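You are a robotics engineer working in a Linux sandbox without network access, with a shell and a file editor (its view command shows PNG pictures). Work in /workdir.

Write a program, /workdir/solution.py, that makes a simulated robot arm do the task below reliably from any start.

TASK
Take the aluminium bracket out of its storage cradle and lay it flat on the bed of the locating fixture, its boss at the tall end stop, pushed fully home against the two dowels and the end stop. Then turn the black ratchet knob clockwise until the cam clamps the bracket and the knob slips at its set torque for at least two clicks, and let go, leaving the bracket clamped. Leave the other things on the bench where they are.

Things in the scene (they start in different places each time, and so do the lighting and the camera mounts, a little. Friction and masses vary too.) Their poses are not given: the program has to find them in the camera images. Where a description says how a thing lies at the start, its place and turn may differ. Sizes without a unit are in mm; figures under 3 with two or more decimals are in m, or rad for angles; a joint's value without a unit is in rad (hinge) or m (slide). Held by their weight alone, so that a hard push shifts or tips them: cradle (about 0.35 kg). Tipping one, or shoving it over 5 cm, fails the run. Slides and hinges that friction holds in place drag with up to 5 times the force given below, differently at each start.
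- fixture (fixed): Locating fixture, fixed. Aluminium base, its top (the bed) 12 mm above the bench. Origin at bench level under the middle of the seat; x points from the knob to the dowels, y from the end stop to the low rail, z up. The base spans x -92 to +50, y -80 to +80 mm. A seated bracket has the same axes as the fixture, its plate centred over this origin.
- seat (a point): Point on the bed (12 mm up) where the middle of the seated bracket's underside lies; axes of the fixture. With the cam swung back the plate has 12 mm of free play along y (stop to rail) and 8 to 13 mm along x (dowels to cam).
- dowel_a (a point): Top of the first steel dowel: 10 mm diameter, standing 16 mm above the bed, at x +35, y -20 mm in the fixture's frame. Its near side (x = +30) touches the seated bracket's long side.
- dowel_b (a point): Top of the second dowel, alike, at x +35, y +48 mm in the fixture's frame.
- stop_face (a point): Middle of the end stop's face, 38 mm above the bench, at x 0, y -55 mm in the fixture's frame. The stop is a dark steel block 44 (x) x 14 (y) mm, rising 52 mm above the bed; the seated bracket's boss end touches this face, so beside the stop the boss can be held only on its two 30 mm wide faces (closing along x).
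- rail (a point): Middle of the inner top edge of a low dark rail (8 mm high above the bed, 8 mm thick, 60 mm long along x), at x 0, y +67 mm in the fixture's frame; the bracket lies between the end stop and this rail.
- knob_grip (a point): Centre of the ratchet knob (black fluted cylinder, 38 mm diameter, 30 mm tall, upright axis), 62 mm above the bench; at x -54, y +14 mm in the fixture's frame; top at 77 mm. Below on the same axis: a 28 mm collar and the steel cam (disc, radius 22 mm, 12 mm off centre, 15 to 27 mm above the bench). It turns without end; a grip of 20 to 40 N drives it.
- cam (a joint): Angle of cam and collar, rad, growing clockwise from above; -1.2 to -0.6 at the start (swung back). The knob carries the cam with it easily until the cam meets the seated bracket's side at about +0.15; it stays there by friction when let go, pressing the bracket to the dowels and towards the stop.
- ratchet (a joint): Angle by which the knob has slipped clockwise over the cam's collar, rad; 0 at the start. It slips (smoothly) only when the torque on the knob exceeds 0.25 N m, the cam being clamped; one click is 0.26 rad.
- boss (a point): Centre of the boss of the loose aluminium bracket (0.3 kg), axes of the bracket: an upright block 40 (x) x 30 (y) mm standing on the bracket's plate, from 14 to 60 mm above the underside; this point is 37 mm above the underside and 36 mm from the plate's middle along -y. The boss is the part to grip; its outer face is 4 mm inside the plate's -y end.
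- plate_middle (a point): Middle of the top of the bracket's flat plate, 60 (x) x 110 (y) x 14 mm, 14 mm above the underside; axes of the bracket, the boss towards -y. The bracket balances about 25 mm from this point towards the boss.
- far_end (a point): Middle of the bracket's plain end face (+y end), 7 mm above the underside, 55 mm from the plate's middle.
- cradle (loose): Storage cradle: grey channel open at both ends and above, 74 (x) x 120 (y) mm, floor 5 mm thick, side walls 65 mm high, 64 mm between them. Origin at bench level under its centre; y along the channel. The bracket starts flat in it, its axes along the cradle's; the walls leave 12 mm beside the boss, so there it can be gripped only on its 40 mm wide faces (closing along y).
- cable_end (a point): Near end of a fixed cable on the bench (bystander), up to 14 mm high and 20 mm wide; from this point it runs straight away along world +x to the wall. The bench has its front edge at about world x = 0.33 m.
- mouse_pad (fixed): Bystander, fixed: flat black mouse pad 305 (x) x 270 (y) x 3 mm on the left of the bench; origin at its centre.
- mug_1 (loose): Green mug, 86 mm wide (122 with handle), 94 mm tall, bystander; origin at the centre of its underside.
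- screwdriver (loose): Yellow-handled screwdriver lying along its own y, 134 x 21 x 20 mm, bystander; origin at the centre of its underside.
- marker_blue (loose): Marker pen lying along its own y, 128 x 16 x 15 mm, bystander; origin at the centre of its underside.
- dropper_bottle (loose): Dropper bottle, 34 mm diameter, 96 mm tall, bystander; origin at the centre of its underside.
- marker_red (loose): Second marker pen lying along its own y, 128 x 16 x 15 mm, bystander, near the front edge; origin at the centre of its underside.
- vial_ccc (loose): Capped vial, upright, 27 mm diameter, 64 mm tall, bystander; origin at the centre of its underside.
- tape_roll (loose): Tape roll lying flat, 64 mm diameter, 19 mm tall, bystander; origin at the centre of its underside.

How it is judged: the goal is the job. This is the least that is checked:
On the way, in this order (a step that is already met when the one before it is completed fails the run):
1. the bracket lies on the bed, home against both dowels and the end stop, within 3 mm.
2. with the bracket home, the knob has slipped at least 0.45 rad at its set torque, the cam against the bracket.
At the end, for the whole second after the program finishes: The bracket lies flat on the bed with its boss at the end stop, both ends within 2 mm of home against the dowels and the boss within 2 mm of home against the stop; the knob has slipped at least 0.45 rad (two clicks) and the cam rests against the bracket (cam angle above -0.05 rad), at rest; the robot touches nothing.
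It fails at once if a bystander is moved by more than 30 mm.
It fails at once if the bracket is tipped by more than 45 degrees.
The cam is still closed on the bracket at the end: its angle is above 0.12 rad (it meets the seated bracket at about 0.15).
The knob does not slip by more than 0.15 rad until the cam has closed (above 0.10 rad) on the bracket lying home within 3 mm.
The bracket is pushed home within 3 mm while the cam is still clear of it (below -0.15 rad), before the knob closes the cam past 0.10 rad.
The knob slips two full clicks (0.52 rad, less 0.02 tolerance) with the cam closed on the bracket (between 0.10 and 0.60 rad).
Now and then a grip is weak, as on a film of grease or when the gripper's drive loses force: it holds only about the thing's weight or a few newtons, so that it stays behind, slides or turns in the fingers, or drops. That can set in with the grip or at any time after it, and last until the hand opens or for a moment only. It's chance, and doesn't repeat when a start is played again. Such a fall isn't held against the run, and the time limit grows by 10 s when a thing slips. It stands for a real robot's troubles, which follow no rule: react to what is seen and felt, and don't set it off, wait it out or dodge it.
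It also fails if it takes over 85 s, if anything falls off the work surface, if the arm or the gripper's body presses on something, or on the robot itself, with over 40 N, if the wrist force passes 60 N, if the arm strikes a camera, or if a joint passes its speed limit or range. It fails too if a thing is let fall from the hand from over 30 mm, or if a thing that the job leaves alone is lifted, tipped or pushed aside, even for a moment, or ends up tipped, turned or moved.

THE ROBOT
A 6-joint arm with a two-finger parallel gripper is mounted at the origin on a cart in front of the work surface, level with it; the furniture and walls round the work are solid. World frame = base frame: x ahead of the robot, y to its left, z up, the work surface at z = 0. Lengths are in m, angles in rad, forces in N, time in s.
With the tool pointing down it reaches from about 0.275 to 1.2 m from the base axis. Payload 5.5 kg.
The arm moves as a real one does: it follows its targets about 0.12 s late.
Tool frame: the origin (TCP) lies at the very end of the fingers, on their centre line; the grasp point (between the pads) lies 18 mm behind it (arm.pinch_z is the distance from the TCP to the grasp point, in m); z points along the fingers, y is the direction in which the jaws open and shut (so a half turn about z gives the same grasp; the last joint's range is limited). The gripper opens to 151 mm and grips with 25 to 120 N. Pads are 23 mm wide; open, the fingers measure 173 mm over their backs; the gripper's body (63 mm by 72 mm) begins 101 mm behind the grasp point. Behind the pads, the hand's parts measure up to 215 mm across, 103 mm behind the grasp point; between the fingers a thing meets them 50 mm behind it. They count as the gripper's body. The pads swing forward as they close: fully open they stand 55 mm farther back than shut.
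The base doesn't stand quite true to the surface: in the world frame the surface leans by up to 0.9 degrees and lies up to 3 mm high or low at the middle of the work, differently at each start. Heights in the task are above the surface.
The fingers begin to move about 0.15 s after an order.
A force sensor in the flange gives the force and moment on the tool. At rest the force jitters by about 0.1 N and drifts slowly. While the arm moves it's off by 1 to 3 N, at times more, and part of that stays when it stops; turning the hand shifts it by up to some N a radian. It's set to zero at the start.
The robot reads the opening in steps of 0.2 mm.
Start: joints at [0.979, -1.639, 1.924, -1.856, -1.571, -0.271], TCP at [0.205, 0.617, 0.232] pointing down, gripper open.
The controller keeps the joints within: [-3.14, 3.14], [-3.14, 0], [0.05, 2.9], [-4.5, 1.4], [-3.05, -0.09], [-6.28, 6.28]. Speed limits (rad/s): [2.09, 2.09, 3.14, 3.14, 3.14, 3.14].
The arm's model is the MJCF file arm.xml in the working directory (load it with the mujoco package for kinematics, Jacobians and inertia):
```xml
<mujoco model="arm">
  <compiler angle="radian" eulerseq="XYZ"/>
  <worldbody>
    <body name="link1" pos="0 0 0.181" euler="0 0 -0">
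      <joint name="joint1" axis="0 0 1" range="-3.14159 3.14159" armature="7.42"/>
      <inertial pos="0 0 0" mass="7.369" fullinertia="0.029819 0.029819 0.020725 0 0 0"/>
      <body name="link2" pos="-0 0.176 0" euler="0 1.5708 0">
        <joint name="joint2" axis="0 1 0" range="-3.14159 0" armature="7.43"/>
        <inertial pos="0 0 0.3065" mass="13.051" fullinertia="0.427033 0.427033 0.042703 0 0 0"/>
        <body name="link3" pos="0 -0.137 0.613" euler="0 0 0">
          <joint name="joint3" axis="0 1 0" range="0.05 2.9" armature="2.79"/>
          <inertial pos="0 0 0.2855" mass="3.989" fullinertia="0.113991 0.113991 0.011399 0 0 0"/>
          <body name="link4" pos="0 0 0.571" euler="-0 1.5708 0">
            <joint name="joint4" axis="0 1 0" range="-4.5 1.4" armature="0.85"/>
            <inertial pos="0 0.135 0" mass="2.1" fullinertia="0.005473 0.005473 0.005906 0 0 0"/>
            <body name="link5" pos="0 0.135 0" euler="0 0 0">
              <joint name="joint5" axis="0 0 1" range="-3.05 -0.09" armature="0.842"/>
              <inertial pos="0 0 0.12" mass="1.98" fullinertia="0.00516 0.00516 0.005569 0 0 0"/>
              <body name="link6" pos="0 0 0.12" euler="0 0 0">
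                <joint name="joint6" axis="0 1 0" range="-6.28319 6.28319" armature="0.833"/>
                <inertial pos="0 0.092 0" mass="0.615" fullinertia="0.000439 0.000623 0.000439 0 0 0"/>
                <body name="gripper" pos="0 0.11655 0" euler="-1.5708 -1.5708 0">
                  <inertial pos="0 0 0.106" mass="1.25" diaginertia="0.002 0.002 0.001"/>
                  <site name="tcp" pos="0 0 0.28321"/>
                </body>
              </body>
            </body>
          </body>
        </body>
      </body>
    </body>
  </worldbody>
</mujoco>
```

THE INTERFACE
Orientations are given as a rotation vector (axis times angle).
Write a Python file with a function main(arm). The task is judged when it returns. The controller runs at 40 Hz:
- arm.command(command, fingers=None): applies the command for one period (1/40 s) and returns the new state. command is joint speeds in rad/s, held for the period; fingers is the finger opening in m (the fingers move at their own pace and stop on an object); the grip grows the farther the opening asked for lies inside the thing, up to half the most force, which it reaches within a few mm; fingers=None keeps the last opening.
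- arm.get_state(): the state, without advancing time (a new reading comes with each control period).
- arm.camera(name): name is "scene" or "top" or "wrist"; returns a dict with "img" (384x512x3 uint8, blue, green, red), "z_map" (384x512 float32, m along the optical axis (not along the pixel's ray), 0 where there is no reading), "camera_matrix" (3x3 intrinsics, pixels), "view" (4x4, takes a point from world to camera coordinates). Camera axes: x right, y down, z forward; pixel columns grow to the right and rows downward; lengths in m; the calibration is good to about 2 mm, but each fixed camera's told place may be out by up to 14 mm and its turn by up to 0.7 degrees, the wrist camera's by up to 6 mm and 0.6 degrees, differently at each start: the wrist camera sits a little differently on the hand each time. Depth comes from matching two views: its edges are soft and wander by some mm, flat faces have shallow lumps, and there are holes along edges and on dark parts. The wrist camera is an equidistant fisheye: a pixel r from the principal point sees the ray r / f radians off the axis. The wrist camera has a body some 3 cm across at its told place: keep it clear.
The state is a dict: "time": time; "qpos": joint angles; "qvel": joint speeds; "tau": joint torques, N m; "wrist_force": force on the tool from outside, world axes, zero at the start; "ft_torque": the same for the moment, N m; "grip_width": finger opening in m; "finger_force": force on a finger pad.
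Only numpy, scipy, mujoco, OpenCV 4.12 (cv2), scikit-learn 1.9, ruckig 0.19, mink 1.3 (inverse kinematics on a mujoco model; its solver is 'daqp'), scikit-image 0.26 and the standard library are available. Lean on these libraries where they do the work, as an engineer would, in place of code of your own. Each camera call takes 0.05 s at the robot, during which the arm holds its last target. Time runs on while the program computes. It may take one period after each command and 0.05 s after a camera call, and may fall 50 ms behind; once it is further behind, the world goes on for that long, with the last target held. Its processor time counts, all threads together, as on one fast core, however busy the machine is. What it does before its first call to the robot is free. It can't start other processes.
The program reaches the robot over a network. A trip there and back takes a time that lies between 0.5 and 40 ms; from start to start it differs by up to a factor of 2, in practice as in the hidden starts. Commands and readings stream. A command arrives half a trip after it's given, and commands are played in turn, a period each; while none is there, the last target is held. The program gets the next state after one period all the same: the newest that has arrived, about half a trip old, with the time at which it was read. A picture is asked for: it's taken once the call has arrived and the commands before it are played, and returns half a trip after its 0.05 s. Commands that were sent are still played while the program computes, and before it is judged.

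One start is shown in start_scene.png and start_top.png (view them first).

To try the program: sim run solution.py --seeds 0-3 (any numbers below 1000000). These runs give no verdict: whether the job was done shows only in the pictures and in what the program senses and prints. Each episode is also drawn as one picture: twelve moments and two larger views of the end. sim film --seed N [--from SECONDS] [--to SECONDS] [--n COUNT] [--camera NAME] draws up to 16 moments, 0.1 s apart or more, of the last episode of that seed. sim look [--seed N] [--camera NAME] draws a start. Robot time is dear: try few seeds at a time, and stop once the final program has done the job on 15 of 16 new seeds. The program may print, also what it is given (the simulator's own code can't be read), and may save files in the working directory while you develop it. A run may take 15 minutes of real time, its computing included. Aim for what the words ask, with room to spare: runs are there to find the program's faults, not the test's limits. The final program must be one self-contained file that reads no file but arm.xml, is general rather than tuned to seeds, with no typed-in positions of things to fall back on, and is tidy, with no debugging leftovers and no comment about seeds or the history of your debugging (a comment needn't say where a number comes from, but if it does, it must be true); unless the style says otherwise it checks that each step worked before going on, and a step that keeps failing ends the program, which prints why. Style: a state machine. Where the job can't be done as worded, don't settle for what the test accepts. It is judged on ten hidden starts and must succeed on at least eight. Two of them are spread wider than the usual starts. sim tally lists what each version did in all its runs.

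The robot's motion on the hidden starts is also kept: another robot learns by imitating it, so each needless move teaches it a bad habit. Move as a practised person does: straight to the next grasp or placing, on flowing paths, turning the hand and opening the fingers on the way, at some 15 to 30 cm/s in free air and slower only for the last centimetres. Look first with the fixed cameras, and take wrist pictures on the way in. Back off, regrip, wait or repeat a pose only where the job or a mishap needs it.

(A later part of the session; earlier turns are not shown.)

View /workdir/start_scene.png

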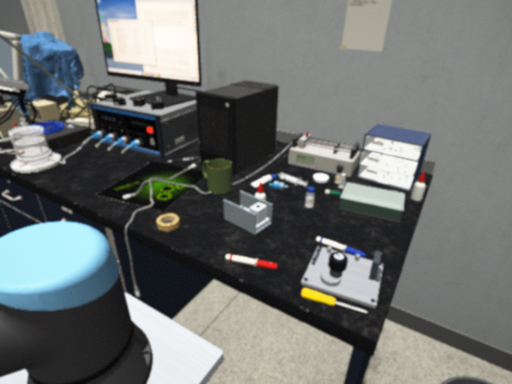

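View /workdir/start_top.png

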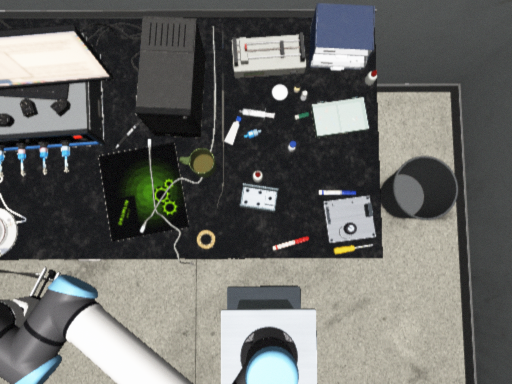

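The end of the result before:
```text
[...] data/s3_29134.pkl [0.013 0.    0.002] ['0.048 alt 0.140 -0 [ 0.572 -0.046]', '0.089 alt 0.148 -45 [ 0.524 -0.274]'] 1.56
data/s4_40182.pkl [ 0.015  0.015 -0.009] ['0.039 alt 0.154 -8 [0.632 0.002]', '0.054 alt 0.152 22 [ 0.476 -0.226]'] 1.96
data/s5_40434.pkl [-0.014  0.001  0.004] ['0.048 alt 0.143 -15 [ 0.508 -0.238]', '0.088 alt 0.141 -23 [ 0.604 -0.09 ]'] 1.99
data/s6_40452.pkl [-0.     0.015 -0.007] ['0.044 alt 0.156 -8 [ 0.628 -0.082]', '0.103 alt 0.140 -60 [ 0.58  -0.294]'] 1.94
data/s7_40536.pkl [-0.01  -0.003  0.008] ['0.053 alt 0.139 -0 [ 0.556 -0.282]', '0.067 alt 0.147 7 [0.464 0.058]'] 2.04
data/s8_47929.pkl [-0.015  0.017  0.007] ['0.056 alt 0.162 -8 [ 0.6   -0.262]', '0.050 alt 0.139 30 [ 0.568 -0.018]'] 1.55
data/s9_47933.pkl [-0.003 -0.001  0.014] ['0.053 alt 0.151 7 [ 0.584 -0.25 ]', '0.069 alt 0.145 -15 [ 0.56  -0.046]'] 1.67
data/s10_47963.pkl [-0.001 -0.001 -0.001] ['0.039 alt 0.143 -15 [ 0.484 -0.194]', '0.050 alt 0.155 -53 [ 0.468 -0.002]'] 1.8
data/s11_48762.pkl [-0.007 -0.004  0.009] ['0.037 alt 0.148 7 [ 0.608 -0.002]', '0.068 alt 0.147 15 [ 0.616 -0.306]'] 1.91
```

```bash
cd /workdir; cat > mot.py <<'E'
class Hand:
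    def __init__(s,arm):
        s.m=mujoco.MjModel.from_xml_path('arm.xml');s.d=mujoco.MjData(s.m);s.arm=arm
        s.state=arm.get_state();s.q=s.state['qpos'].copy();T=s.fk(s.q)
        s.target=np.r_[T[:3,3],yaw_of(T)];s.strokes=[];s.fingers=None;s.log=[]
    def fk(s,q):
        s.d.qpos[:]=q;mujoco.mj_kinematics(s.m,s.d);return frame(s.d.site_xpos[0],s.d.site_xmat[0].reshape(3,3))
    def ik(s,x):
        R=rot_z(x[3])@np.diag([1,-1,-1.]);q=s.q.copy();J=np.zeros((6,6))
        for _ in range(2):
            T=s.fk(q);mujoco.mj_comPos(s.m,s.d);mujoco.mj_jacSite(s.m,s.d,J[:3],J[3:],0)
            q+=np.linalg.solve(J,np.r_[x[:3]-T[:3,3],Rotation.from_matrix(R@T[:3,:3].T).as_rotvec()])
        return q
    def go(s,goal,v=.28):
        d=np.array(goal)-s.target;L=max(np.linalg.norm(d[:3]),abs(d[3])*.15,1e-6)
        i=ruckig.InputParameter(1);i.target_position=[L];i.max_velocity=[v];i.max_acceleration=[.8];i.max_jerk=[5]
        tr=ruckig.Trajectory(1);ruckig.Ruckig(1).calculate(i,tr);x0=s.target.copy()
        for t in np.arange(DT,tr.duration+DT,DT):
            s.target=x0+d*tr.at_time(min(t,tr.duration))[0][0]/L;s.step()
    def step(s):
        q=s.ik(s.target);s.state=s.arm.command((q-s.q)/DT,s.fingers);s.q=q;s.log.append((s.state,q,s.target.copy()))
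    def wait(s,t):
        for _ in range(int(t/DT)):s.step()
E
cat base.py mot.py > ex1.py; cat >> ex1.py <<'E'
import pickle
def main(arm):
    h=Hand(arm);shots=[]
    def snap(tag,cam='wrist'): shots.append((tag,arm.camera(cam),h.state))
    snap('start');top=arm.camera('top')
    p=Picture(top,False);P,g=p.cloud();pl=bench_plane(P);lo=(.28,-.55);M=plan_view(P,g,pl,lo,(.98,.45))
    f=search(M,lo,FIX)[0];c=search(M,lo,CRA)[0]
    b=c[2]+rot_z(c[1])[:2,:2]@[0,-.036]
    h.fingers=.055
    h.go([*(b+[-.03,.08]),.2,c[1]]);h.wait(.3);snap('b20')
    h.go([*b,.14,c[1]]);h.wait(.3);snap('b14')
    h.go([*b,.10,c[1]]);h.wait(.3);snap('b10');snap('sc','scene')
    b=f[2]+rot_z(f[1])[:2,:2]@[0,-.027]
    h.fingers=.03
    h.go([*h.target[:2],.16,c[1]]);h.go([*b,.16,f[1]]);h.wait(.3);snap('f16')
    h.go([*b,.10,f[1]]);h.wait(.3);snap('f10');snap('sc','scene')
    h.fingers=.06
    h.go([*b,.10,f[1]+np.pi/2]);h.wait(.3);snap('f10r');snap('sc','scene')
    h.go([*b,.10,f[1]+np.pi]);h.wait(.3);snap('f10rr')
    h.go([*b,.10,f[1]-np.pi/2]);h.wait(.3);snap('f10l')
    pickle.dump(dict(shots=shots,top=top,f=f,c=c,log=h.log),open(f'ex1_{int(f[2][0]*1000)}.pkl','wb'))
E
sim run ex1.py --seeds 0-1; ls . pics
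cat > v3.py <<'E'
import pickle,sys,cv2,numpy as np
d=pickle.load(open(sys.argv[1],'rb'))
ims=[s[1]['img'] for s in d['shots']]
while len(ims)%3: ims.append(ims[0]*0)
cv2.imwrite('o.png',np.vstack([np.hstack(ims[i:i+3]) for i in range(0,len(ims),3)]))
E
python v3.py ex1_57*.pkl
```

View /workdir/o.png

```text
seed 0: ran (18.7 s, 0.92 s of it while the program computed)
  peaks (forces smoothed over 0.04 s; joint_speed as a share of its limit): {'wrist_N': 1.43, 'joint_speed': 0.59}
seed 1: ran (18.43 s, 0.72 s of it while the program computed)
  peaks (forces smoothed over 0.04 s; joint_speed as a share of its limit): {'wrist_N': 1.44, 'joint_speed': 0.59}
seed 0 drawn, picture: /workdir/pics/film_14_0.png
seed 1 drawn, picture: /workdir/pics/film_14_1.png
2 run
.:
arm.xml
base.py
cap.py
data
ex1.py
ex1_500.pkl
ex1_572.pkl
mot.py
o.png
o2.png
pics
start_scene.png
start_top.png
t1.py
v1.py
v2.py

pics:
film_14_0.png
film_14_1.png
```

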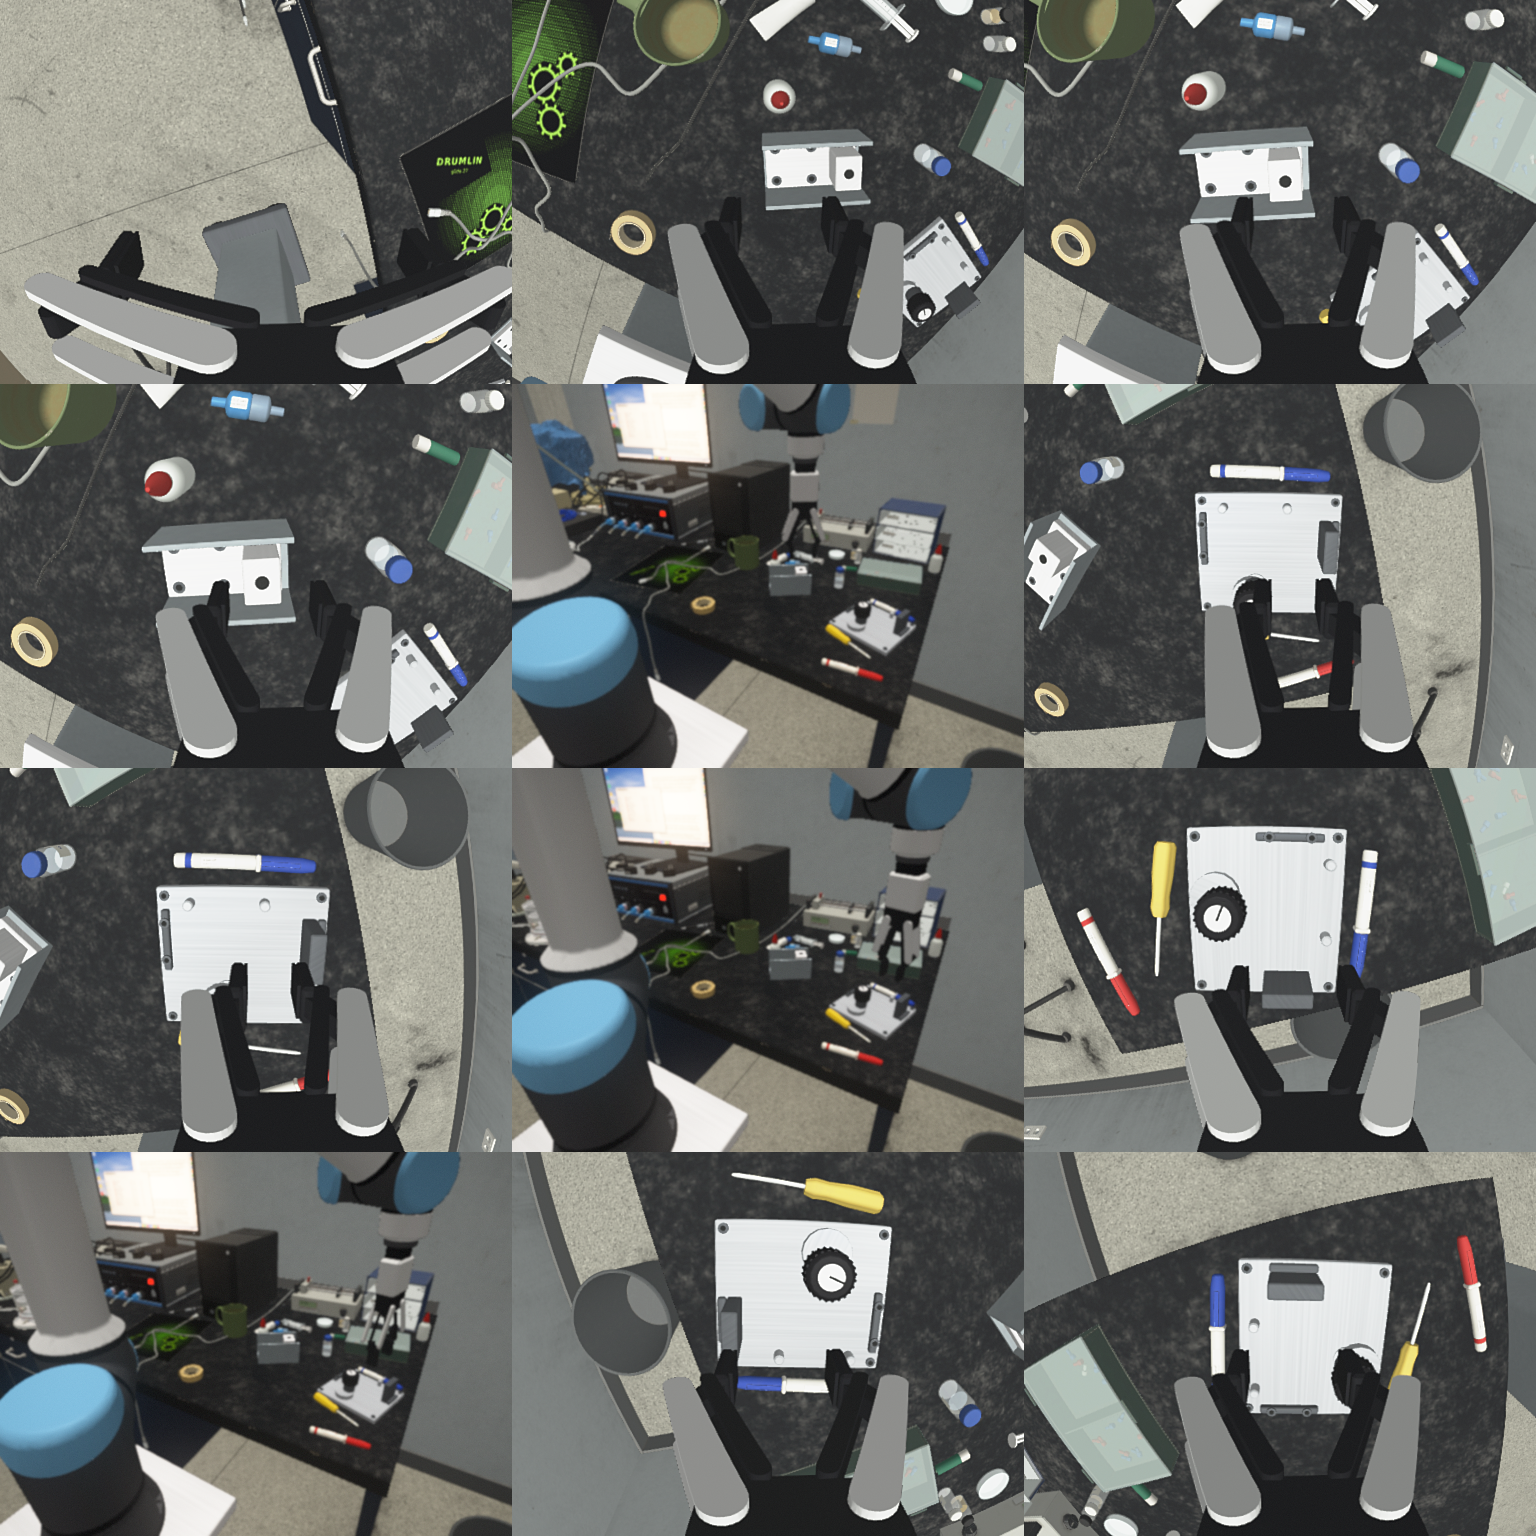

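```bash
cd /workdir; cat > v4.py <<'E'
exec(open('base.py').read())
import pickle
m=mujoco.MjModel.from_xml_path('arm.xml');dd=mujoco.MjData(m)
def fk(q):
    dd.qpos[:]=q;mujoco.mj_kinematics(m,dd);return frame(dd.site_xpos[0],dd.site_xmat[0].reshape(3,3))
d=pickle.load(open('ex1_572.pkl','rb'));S={t:(c,s) for t,c,s in d['shots']}
rows=[]
for t,sl in (('b14',np.s_[100:300,130:380]),('f10',np.s_[100:300,130:380]),('f10r',np.s_[50:250,130:380])):
    c,s=S[t];p=Picture(c,True);v,u=np.mgrid[:384,:512];P=apply(p.pose,p.rays(np.stack([u,v],-1)*1.)*p.z[...,None])
    h=cv2.applyColorMap(np.clip((P[...,2]+.01)/.15*255,0,255).astype('u1'),cv2.COLORMAP_TURBO);h[p.z==0]=0
    im=(255*(c['img']/255.)**.6).astype('u1')
    rows.append(np.hstack([cv2.resize(im[sl],None,fx=3.5,fy=3.5,interpolation=cv2.INTER_CUBIC),cv2.resize(h[sl],None,fx=3.5,fy=3.5,interpolation=0)]))
    print(t,s['grip_width'],s['wrist_force'],s['ft_torque'],(np.linalg.inv(fk(s['qpos']))@p.pose)[:3,3])
cv2.imwrite('o.png',np.vstack(rows))
# finger cloud in tool frame
im=np.full((900,1600,3),255,'u1')
for k,t in enumerate(('f16','f10','b14')):
    c,s=S[t];P,g=Picture(c,True).cloud();P=apply(np.linalg.inv(fk(s['qpos'])),P)*1000;P=P[(P[:,2]<12)&(P[:,2]>-140)&(abs(P[:,1])<80)]
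    for x,y,z in P:
        if k>0: cv2.circle(im,(int((k-1)*800+400+y*5),int(780+z*5)),1,(int(np.clip(128+x*6,0,255)),0,int(np.clip(128-x*6,0,255))),-1)
for z in range(-140,20,10): cv2.line(im,(0,780+z*5),(1600,780+z*5),(200,200,200))
for y in range(0,1600,50): cv2.line(im,(y,0),(y,900),(200,200,200))
cv2.imwrite('o2.png',im)
L=d['log']
for i in range(0,len(L),12):
    s,q,x=L[i];print(round(s['time'],2),((fk(s['qpos'])[:3,3]-x[:3])*1000).round(1),s['wrist_force'].round(2),s['ft_torque'].round(3),round(s['grip_width'],4))
E
python v4.py
```

View /workdir/o.png

View /workdir/o2.png

```text
b14 0.055074000000000005 [ 2.79554954 -1.41528465 -0.01099159] [-0.0563593  -0.10247962 -0.02967726] [ 0.09823986 -0.00742779 -0.22324505]
f10 0.029949 [ 3.99694886 -5.52966287  0.3356497 ] [-0.17560992 -0.1298626  -0.07297388] [ 0.09824561 -0.00743527 -0.22323182]
f10r 0.059898 [ 0.13850223  0.16124621 -0.45690309] [ 0.0004125  -0.0041397  -0.00383693] [ 0.09823625 -0.0074506  -0.22322332]
1.07 [-0.  0. -0.] [0.02 0.04 0.11] [-0.012 -0.016 -0.012] 0.1507
1.37 [-10.   14.    0.8] [-1.74  3.28 -0.78] [ 0.205  0.159 -0.015] 0.1331
1.67 [-20.9  29.6   1.8] [ 0.06  0.72 -0.65] [ 0.103  0.047 -0.005] 0.0792
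1.97 [-21.2  30.1   1.8] [ 1.57 -0.28 -0.59] [ 0.033 -0.008  0.004] 0.0551
2.27 [-21.2  30.2   1.8] [-0.12  0.72  0.73] [-0.004  0.014  0.009] 0.0551
2.57 [-21.2  30.2   1.7] [ 1.61 -0.4   0.37] [-0.    -0.043 -0.025] 0.0551
2.87 [-21.3  30.3   1.7] [ 1.36 -1.5   0.08] [-0.03  -0.051  0.012] 0.0551
3.17 [-21.3  30.3   1.7] [ 1.44 -0.4  -1.4 ] [ 0.002 -0.085 -0.028] 0.0551
3.47 [-21.3  30.3   1.8] [ 1.38 -0.18 -0.15] [ 0.002 -0.056 -0.003] 0.0551
3.77 [-16.5  23.4   1.4] [ 3.28 -3.13  0.41] [-0.208 -0.177 -0.033] 0.0551
4.07 [-1.5  2.1  0.1] [ 2.95 -1.6   0.52] [-0.146 -0.174 -0.025] 0.0551
4.43 [-0.  0.  0.] [ 2.83 -0.92 -0.6 ] [-0.024 -0.115 -0.03 ] 0.0551
4.73 [-4.7 13.2 10.1] [ 2.66 -0.89  1.07] [ 0.146 -0.019 -0.016] 0.0551
5.03 [-7.3 20.3 15.3] [ 3.74 -2.24 -0.41] [-0.08  -0.119 -0.024] 0.0551
5.33 [-0.9  1.9  1.3] [ 2.82 -1.81 -1.64] [-0.159 -0.164 -0.01 ] 0.0551
5.7 [0. 0. 0.] [ 2.36 -1.35 -0.34] [-0.041 -0.094 -0.015] 0.0551
6.0 [ 0.3 -0.1 13.9] [ 3.92 -0.69  1.35] [-0.038 -0.106 -0.006] 0.0551
6.3 [-0.2  0.1  3.6] [ 2.12 -1.82 -1.01] [-0.019 -0.094 -0.036] 0.0551
6.6 [-0.  0.  0.] [ 2.92 -1.75  0.48] [-0.056 -0.107 -0.025] 0.0551
7.03 [ -0.3   0.1 -14.3] [ 2.9  -2.52 -2.65] [-0.093 -0.103 -0.009] 0.0354
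7.33 [  0.2  -0.1 -13. ] [ 3.42 -1.75 -0.06] [-0.087 -0.1   -0.027] 0.0299
7.62 [ 0.9  2.5 -0.1] [ 3.56 -0.64 -1.4 ] [ 0.01  -0.137 -0.029] 0.0299
7.92 [ 8.2 28.2  0. ] [3.13 0.85 0.18] [ 0.162 -0.176 -0.01 ] 0.0299
8.22 [10.6 35.4  0. ] [ 2.6  -1.91  1.07] [-0.082 -0.115 -0.021] 0.0299
8.53 [10.6 35.3  0. ] [ 3.28 -2.55 -1.54] [-0.142 -0.101 -0.063] 0.0299
8.82 [ 4.7 15.7  0. ] [ 3.46 -5.69 -2.22] [-0.388 -0.059 -0.054] 0.0299
9.12 [ 0.1  0.3 -0. ] [ 3.34 -5.64 -0.06] [-0.227 -0.118 -0.058] 0.0299
9.49 [ 0.  -0.   2.7] [ 3.52 -5.67 -0.12] [-0.17  -0.123 -0.059] 0.0299
9.79 [ 0.3 -0.2 20.4] [ 3.17 -4.99  0.58] [-0.177 -0.123 -0.075] 0.0299
10.09 [-0.2  0.2  2.4] [ 4.13 -4.72 -0.43] [-0.135 -0.151 -0.055] 0.0299
10.53 [-0.  0. -0.] [ 4.31 -5.47  0.09] [-0.171 -0.157 -0.035] 0.0299
10.82 [ 0. -0. -0.] [ 3.52 -6.23  0.5 ] [-0.159 -0.114 -0.04 ] 0.0537
11.12 [0. 0. 0.] [ 2.84 -3.82  0.17] [-0.103 -0.133 -0.042] 0.0599
11.43 [ 0. -0.  0.] [ 2.42 -2.54 -2.26] [-0.037 -0.077 -0.03 ] 0.0599
11.72 [0. 0. 0.] [ 0.55 -0.47  0.83] [ 0.03  -0.021 -0.002] 0.0599
12.03 [ 0. -0.  0.] [-0.17 -0.22 -0.77] [ 0.027  0.009 -0.008] 0.0599
12.46 [ 0. -0.  0.] [-0.51  0.51 -0.57] [ 0.01  -0.008 -0.009] 0.0599
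12.76 [0. 0. 0.] [-1.98  0.76  0.68] [ 0.047  0.053 -0.006] 0.0599
13.06 [ 0. -0.  0.] [-3.73 -0.26  0.64] [-0.009  0.133  0.009] 0.0599
13.36 [ 0. -0.  0.] [-5.33 -2.89 -0.08] [-0.106  0.203 -0.01 ] 0.0599
13.66 [ 0. -0.  0.] [-6.28 -5.15 -0.41] [-0.162  0.221 -0.043] 0.0599
14.03 [ 0. -0.  0.] [-6.19 -4.21 -0.12] [-0.134  0.209 -0.034] 0.0599
14.32 [ 0. -0.  0.] [-6.31 -3.84 -0.45] [-0.135  0.202 -0.031] 0.0599
14.62 [0. 0. 0.] [-6.01 -2.75 -0.48] [-0.074  0.203 -0.022] 0.0599
14.93 [ 0. -0.  0.] [-3.49 -1.02 -1.1 ] [ 0.013  0.121 -0.   ] 0.0599
15.22 [ 0. -0.  0.] [-0.45  0.93  0.07] [0.017 0.023 0.002] 0.0599
15.53 [0. 0. 0.] [ 1.78 -1.48 -0.89] [-0.049 -0.102 -0.02 ] 0.0599
15.82 [0. 0. 0.] [ 3.28 -3.18  0.04] [-0.106 -0.074 -0.038] 0.0599
16.12 [ 0. -0.  0.] [ 3.94 -5.93 -0.66] [-0.187 -0.094 -0.06 ] 0.0599
16.43 [ 0. -0.  0.] [ 1.34 -9.62 -0.11] [-0.295 -0.097 -0.085] 0.0599
16.73 [0. 0. 0.] [ 0.02 -8.66 -0.52] [-0.341 -0.005 -0.1  ] 0.0599
17.02 [ 0. -0.  0.] [ -2.17 -10.03   1.09] [-0.342  0.082 -0.103] 0.0599
17.32 [ 0. -0.  0.] [-2.13 -9.96 -0.25] [-0.34  0.07 -0.09] 0.0599
```

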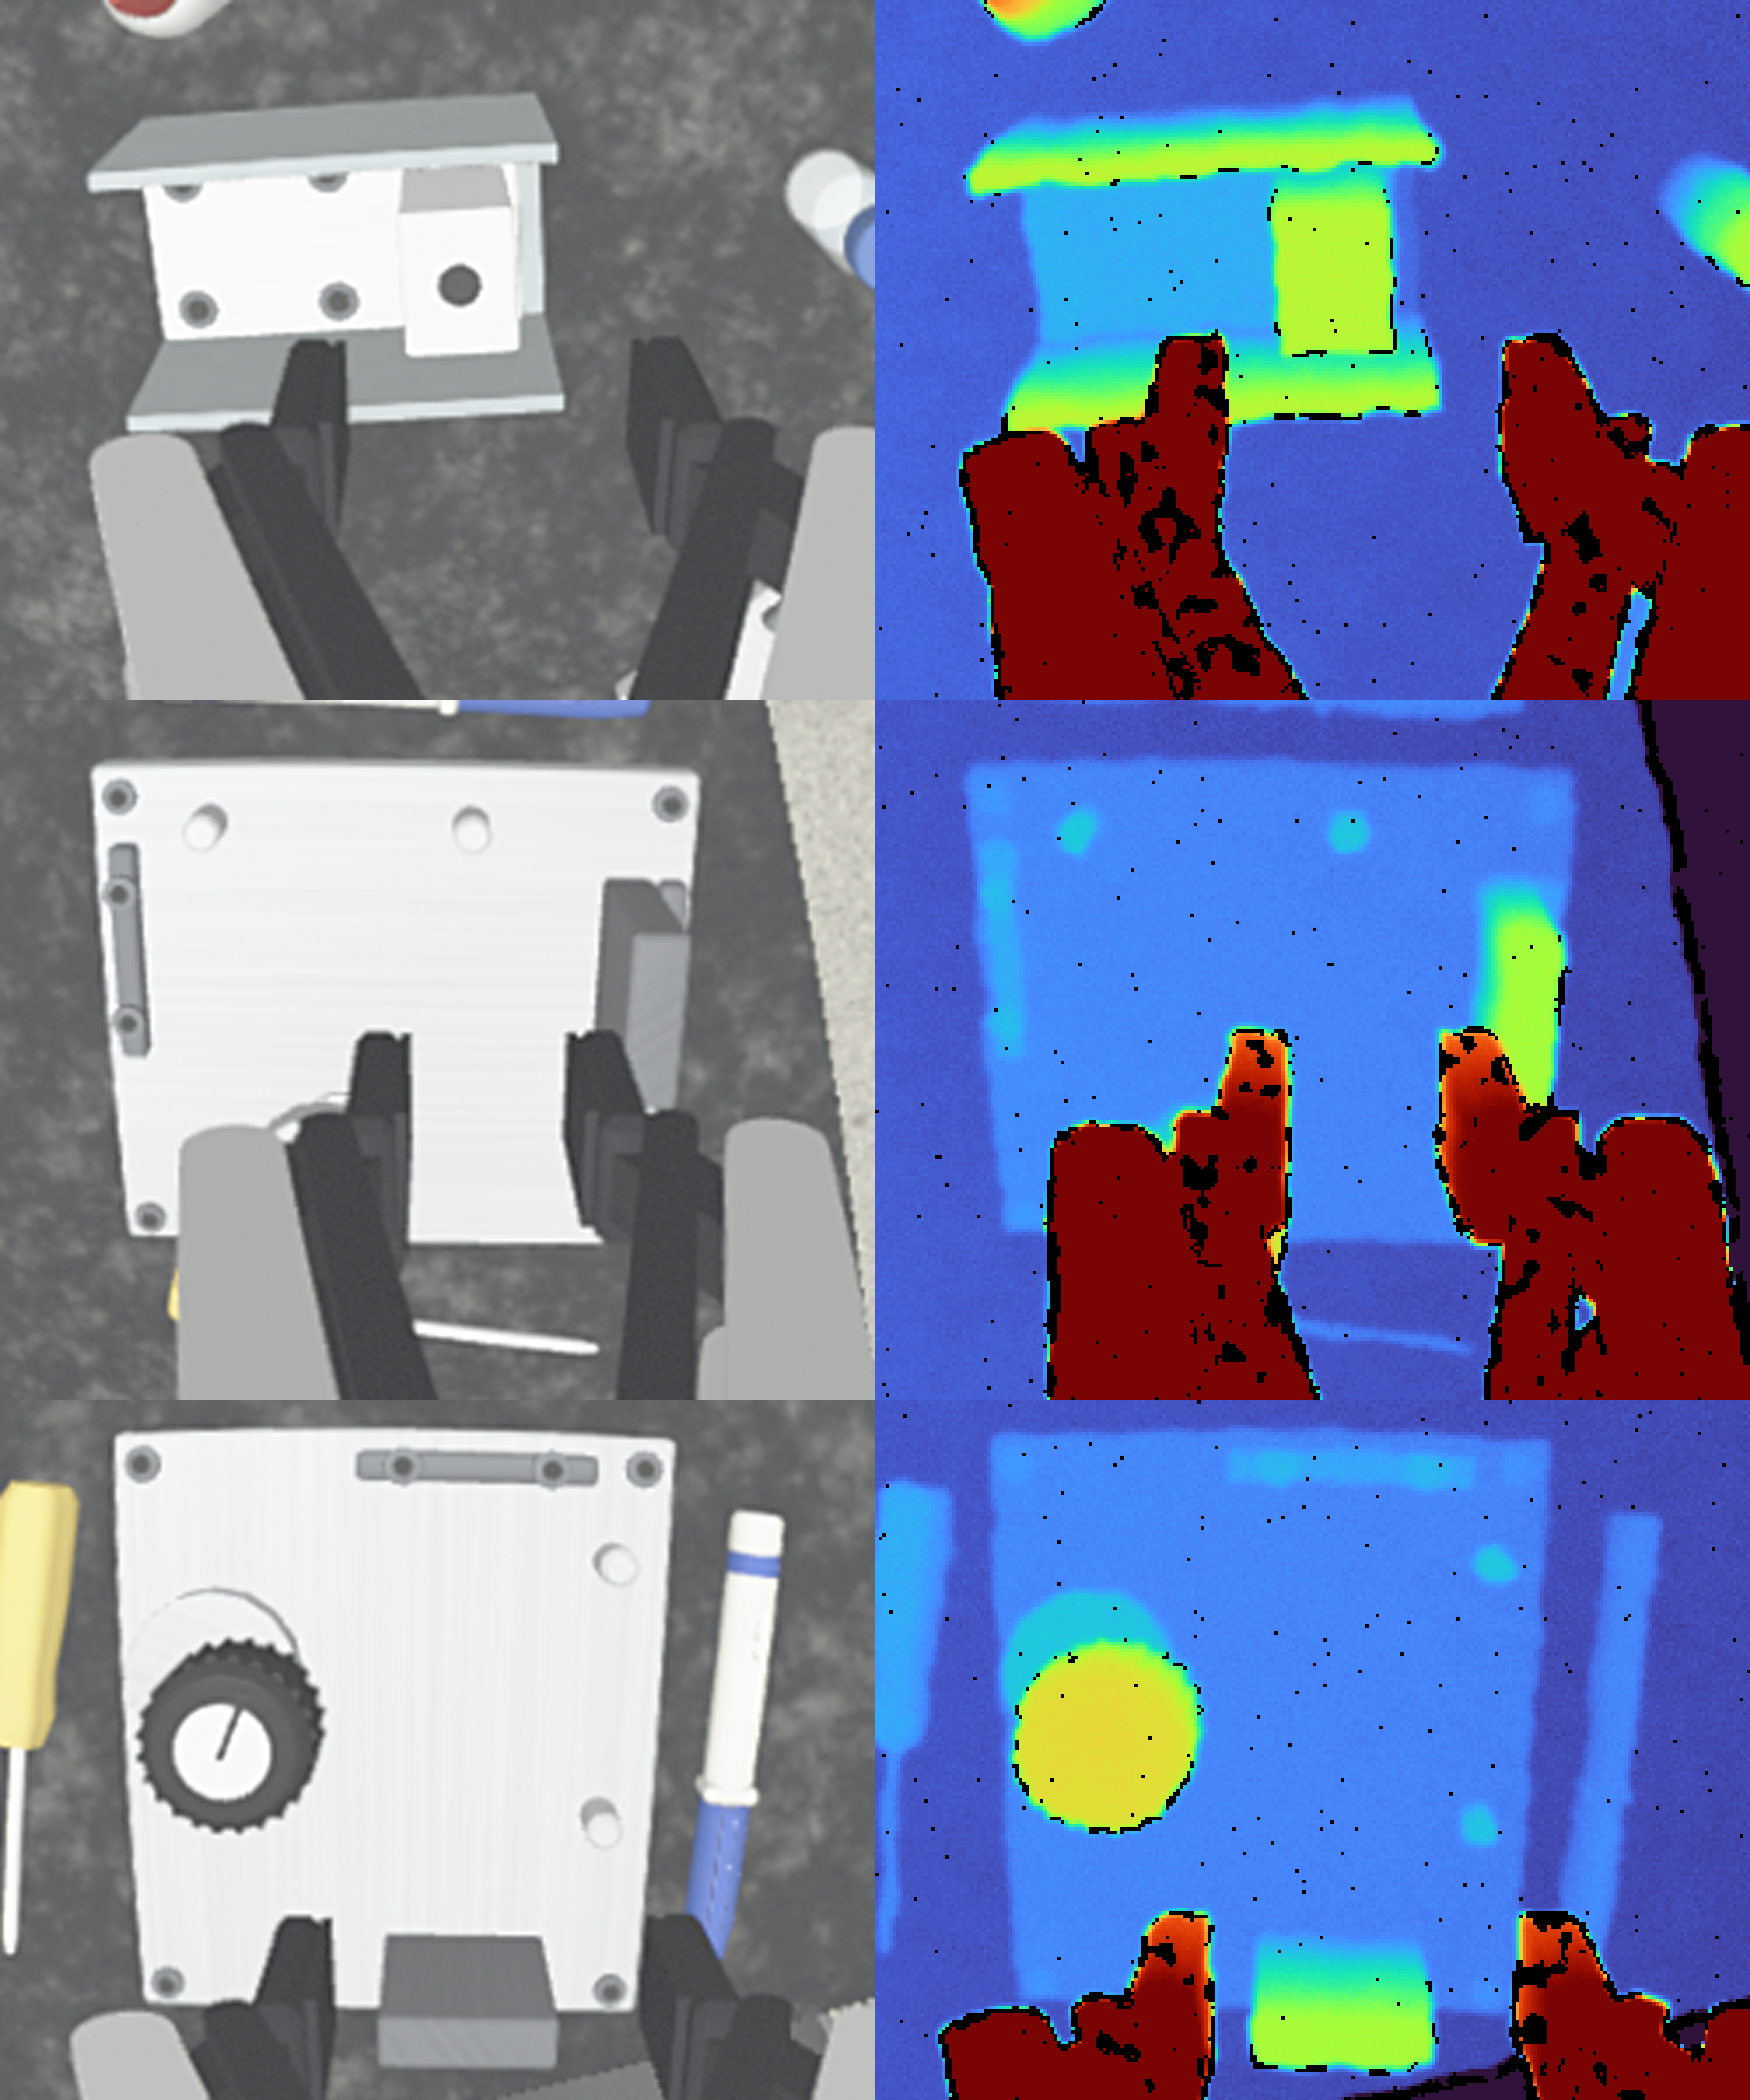

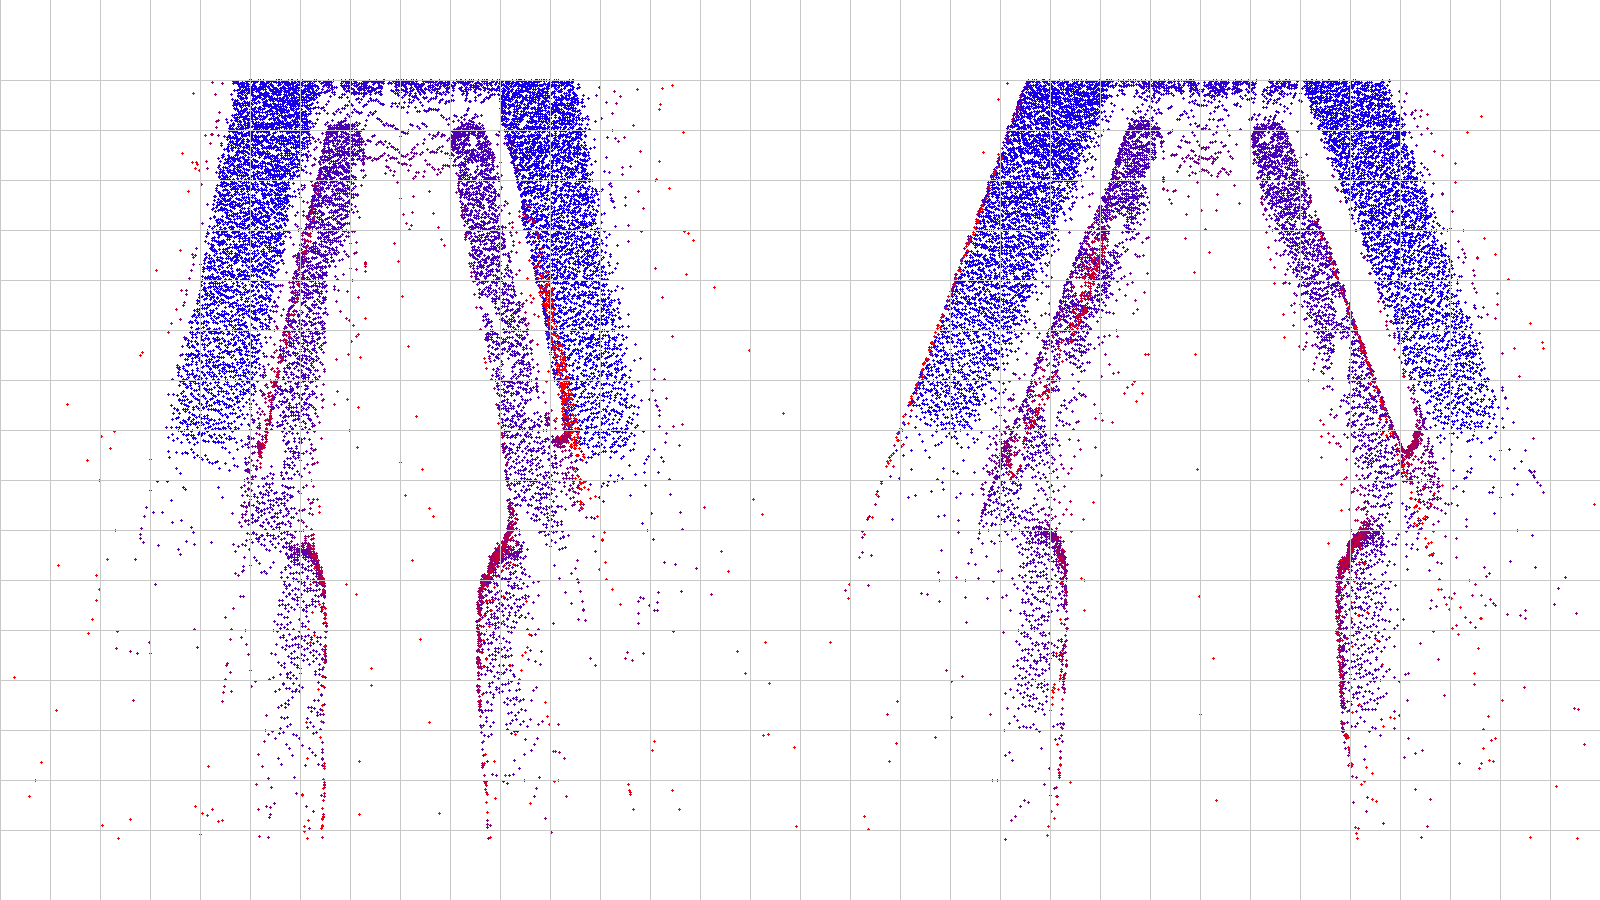

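```bash
cd /workdir; cat > fit.py <<'E'
exec(open('base.py').read())
import pickle
from scipy.optimize import least_squares
m=mujoco.MjModel.from_xml_path('arm.xml');dd=mujoco.MjData(m)
def fk(q):
    dd.qpos[:]=q;mujoco.mj_kinematics(m,dd);return frame(dd.site_xpos[0],dd.site_xmat[0].reshape(3,3))
inv=np.linalg.inv
def twist(d): return frame(d[:3],Rotation.from_rotvec(d[3:]).as_matrix())
def samp(im,uv): return ndimage.map_coordinates(im,[uv[...,1],uv[...,0]],order=1,mode='nearest')
def line(a,b,dark,n):
    p=np.linspace(a,b,n);return np.c_[p*MM,np.tile(np.cross(np.subtract(b,a),[0,0,0])+dark,(n,1))]
def circle(c,r,n=12,s=1):
    a=np.arange(n)*2*np.pi/n;d=np.c_[np.cos(a),np.sin(a),0*a];return np.c_[(c+r*d)*MM,-d*s]
def edges(pic,T,E,reach):
    "T obj->cam. E rows: point, direction to dark side (in a z-plane)"
    p=apply(T,E[:,:3]);tan=np.cross(E[:,3:],[0,0,1.])@T[:3,:3].T;uv=pic.pixels(p)
    t=pic.pixels(p+1e-4*tan)-uv;n=np.c_[-t[:,1],t[:,0]];n/=np.linalg.norm(n,axis=1,keepdims=True)
    n*=np.sign(((pic.pixels(p+1e-4*E[:,3:]@T[:3,:3].T)-uv)*n).sum(1))[:,None]
    s=np.arange(-reach,reach+.01,.5);pts=uv[:,None]+s[:,None]*n[:,None]
    g=samp(pic.grey,pts-.7*n[:,None])-samp(pic.grey,pts+.7*n[:,None])
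    k=np.clip(g.argmax(1),1,len(s)-2);i=np.arange(len(k));a,b,c=g[i,k-1],g[i,k],g[i,k+1]
    off=s[k]+.25*(a-c)/np.minimum(a-2*b+c,-1e-6)
    zz=np.where(pic.z>0,pic.z,9).astype('f4');near=cv2.erode(zz,np.ones((5,5)))
    ok=(b>15)&(b>=a)&(b>=c)&(samp(near,uv.round())>p[:,2]-.012)&(uv>4).all(1)&(uv<[508,380]).all(1)
    return ok,uv+off[:,None]*n,n
def rectify(pic,T,z,lo,hi,k=6):
    x,y=np.meshgrid(np.arange(lo[0],hi[0],1/k),np.arange(hi[1],lo[1],-1/k));uv=pic.pixels(apply(T,np.stack([x,y,x*0+z],-1)*MM)).astype('f4')
    im=cv2.remap(pic.img,uv[...,0],uv[...,1],cv2.INTER_CUBIC)
    for X in range(-100,100,10):
        for Y in range(-100,100,10): cv2.circle(im,(int((X-lo[0])*k),int((hi[1]-Y)*k)),2 if X*Y else 3,(0,0,255),-1)
    return im
def plane_pts(pic,T,F):
    uv=pic.pixels(apply(T,F)).round();z=samp(pic.z,uv);Q=pic.rays(uv)*z[:,None]
    return abs(apply(inv(T),Q)[:,2]-F[:,2])<.012,Q
def face(x0,x1,y0,y1,z,n=6):
    x,y=np.meshgrid(np.linspace(x0,x1,n),np.linspace(y0,y1,n));return np.c_[x.ravel(),y.ravel(),x.ravel()*0+z]*MM
def fit(pic,T,E,F,reaches):
    for r in reaches:
        ok,uv,n=edges(pic,T,E,r);k,Q=plane_pts(pic,T,F)
        def res(d):
            U=T@twist(d);return np.r_[((pic.pixels(apply(U,E[ok,:3]))-uv[ok])*n[ok]).sum(1),(apply(inv(U),Q[k])[:,2]-F[k,2])/.002,d[3:]*3]
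        o=least_squares(res,np.zeros(6),loss='soft_l1',f_scale=.5,x_scale=1e-3);T=T@twist(o.x)
    return T,ok.sum(),np.std(o.fun[:ok.sum()]),np.mean(o.fun[ok.sum():-3])*2,np.std(o.fun[ok.sum():-3])*2
E
cat > t2.py <<'E'
exec(open('fit.py').read())
d=pickle.load(open('ex1_572.pkl','rb'));S={t:(c,s) for t,c,s in d['shots']}
E=np.vstack([line((50,-75,12),(50,75,12),(1,0,0),20),line((-92,-75,12),(-92,75,12),(-1,0,0),20),line((-87,80,12),(45,80,12),(0,1,0),20),line((-87,-80,12),(-30,-80,12),(0,-1,0),10),line((30,-80,12),(45,-80,12),(0,-1,0),4)])
F=np.vstack([face(-20,22,-45,60,12,8),face(-85,-30,-70,-30,12)])
ims=[]
for t in ('f16','f10','f10r','f10rr','f10l'):
    pic=Picture(S[t][0],True);O=frame([*d['f'][2],0],rot_z(d['f'][1]))
    T,*r=fit(pic,inv(pic.pose)@O,E,F,(25,15,8,4,3,3));O=pic.pose@T
    print(t,(O[:3,3]*1000).round(1),np.degrees(Rotation.from_matrix(O[:3,:3]).as_euler('xyz')).round(2),np.round(r,2))
    if t in('f10r','f10'): ims.append(rectify(pic,T,12,(-100,-85),(60,85)))
cv2.imwrite('o.png',np.hstack(ims))
E
python t2.py
```

View /workdir/o.png

```text
f16 [ 564.9 -272.2    3.2] [  0.82   0.17 -16.07] [50.    0.26  0.22  1.3 ]
f10 [ 564.8 -272.9    2.9] [  0.9    0.15 -16.13] [51.    0.27  0.16  0.76]
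f10r [ 567.5 -278.5    2.6] [  0.21   0.6  -16.2 ] [62.    0.23  0.23  0.68]
f10rr [ 573.2 -276.1    2.2] [ -0.11   0.23 -16.34] [64.    0.2   0.24  0.76]
f10l [ 570.9 -270.1    2.7] [  0.2   -0.68 -16.34] [45.    0.3   0.16  0.89]
```

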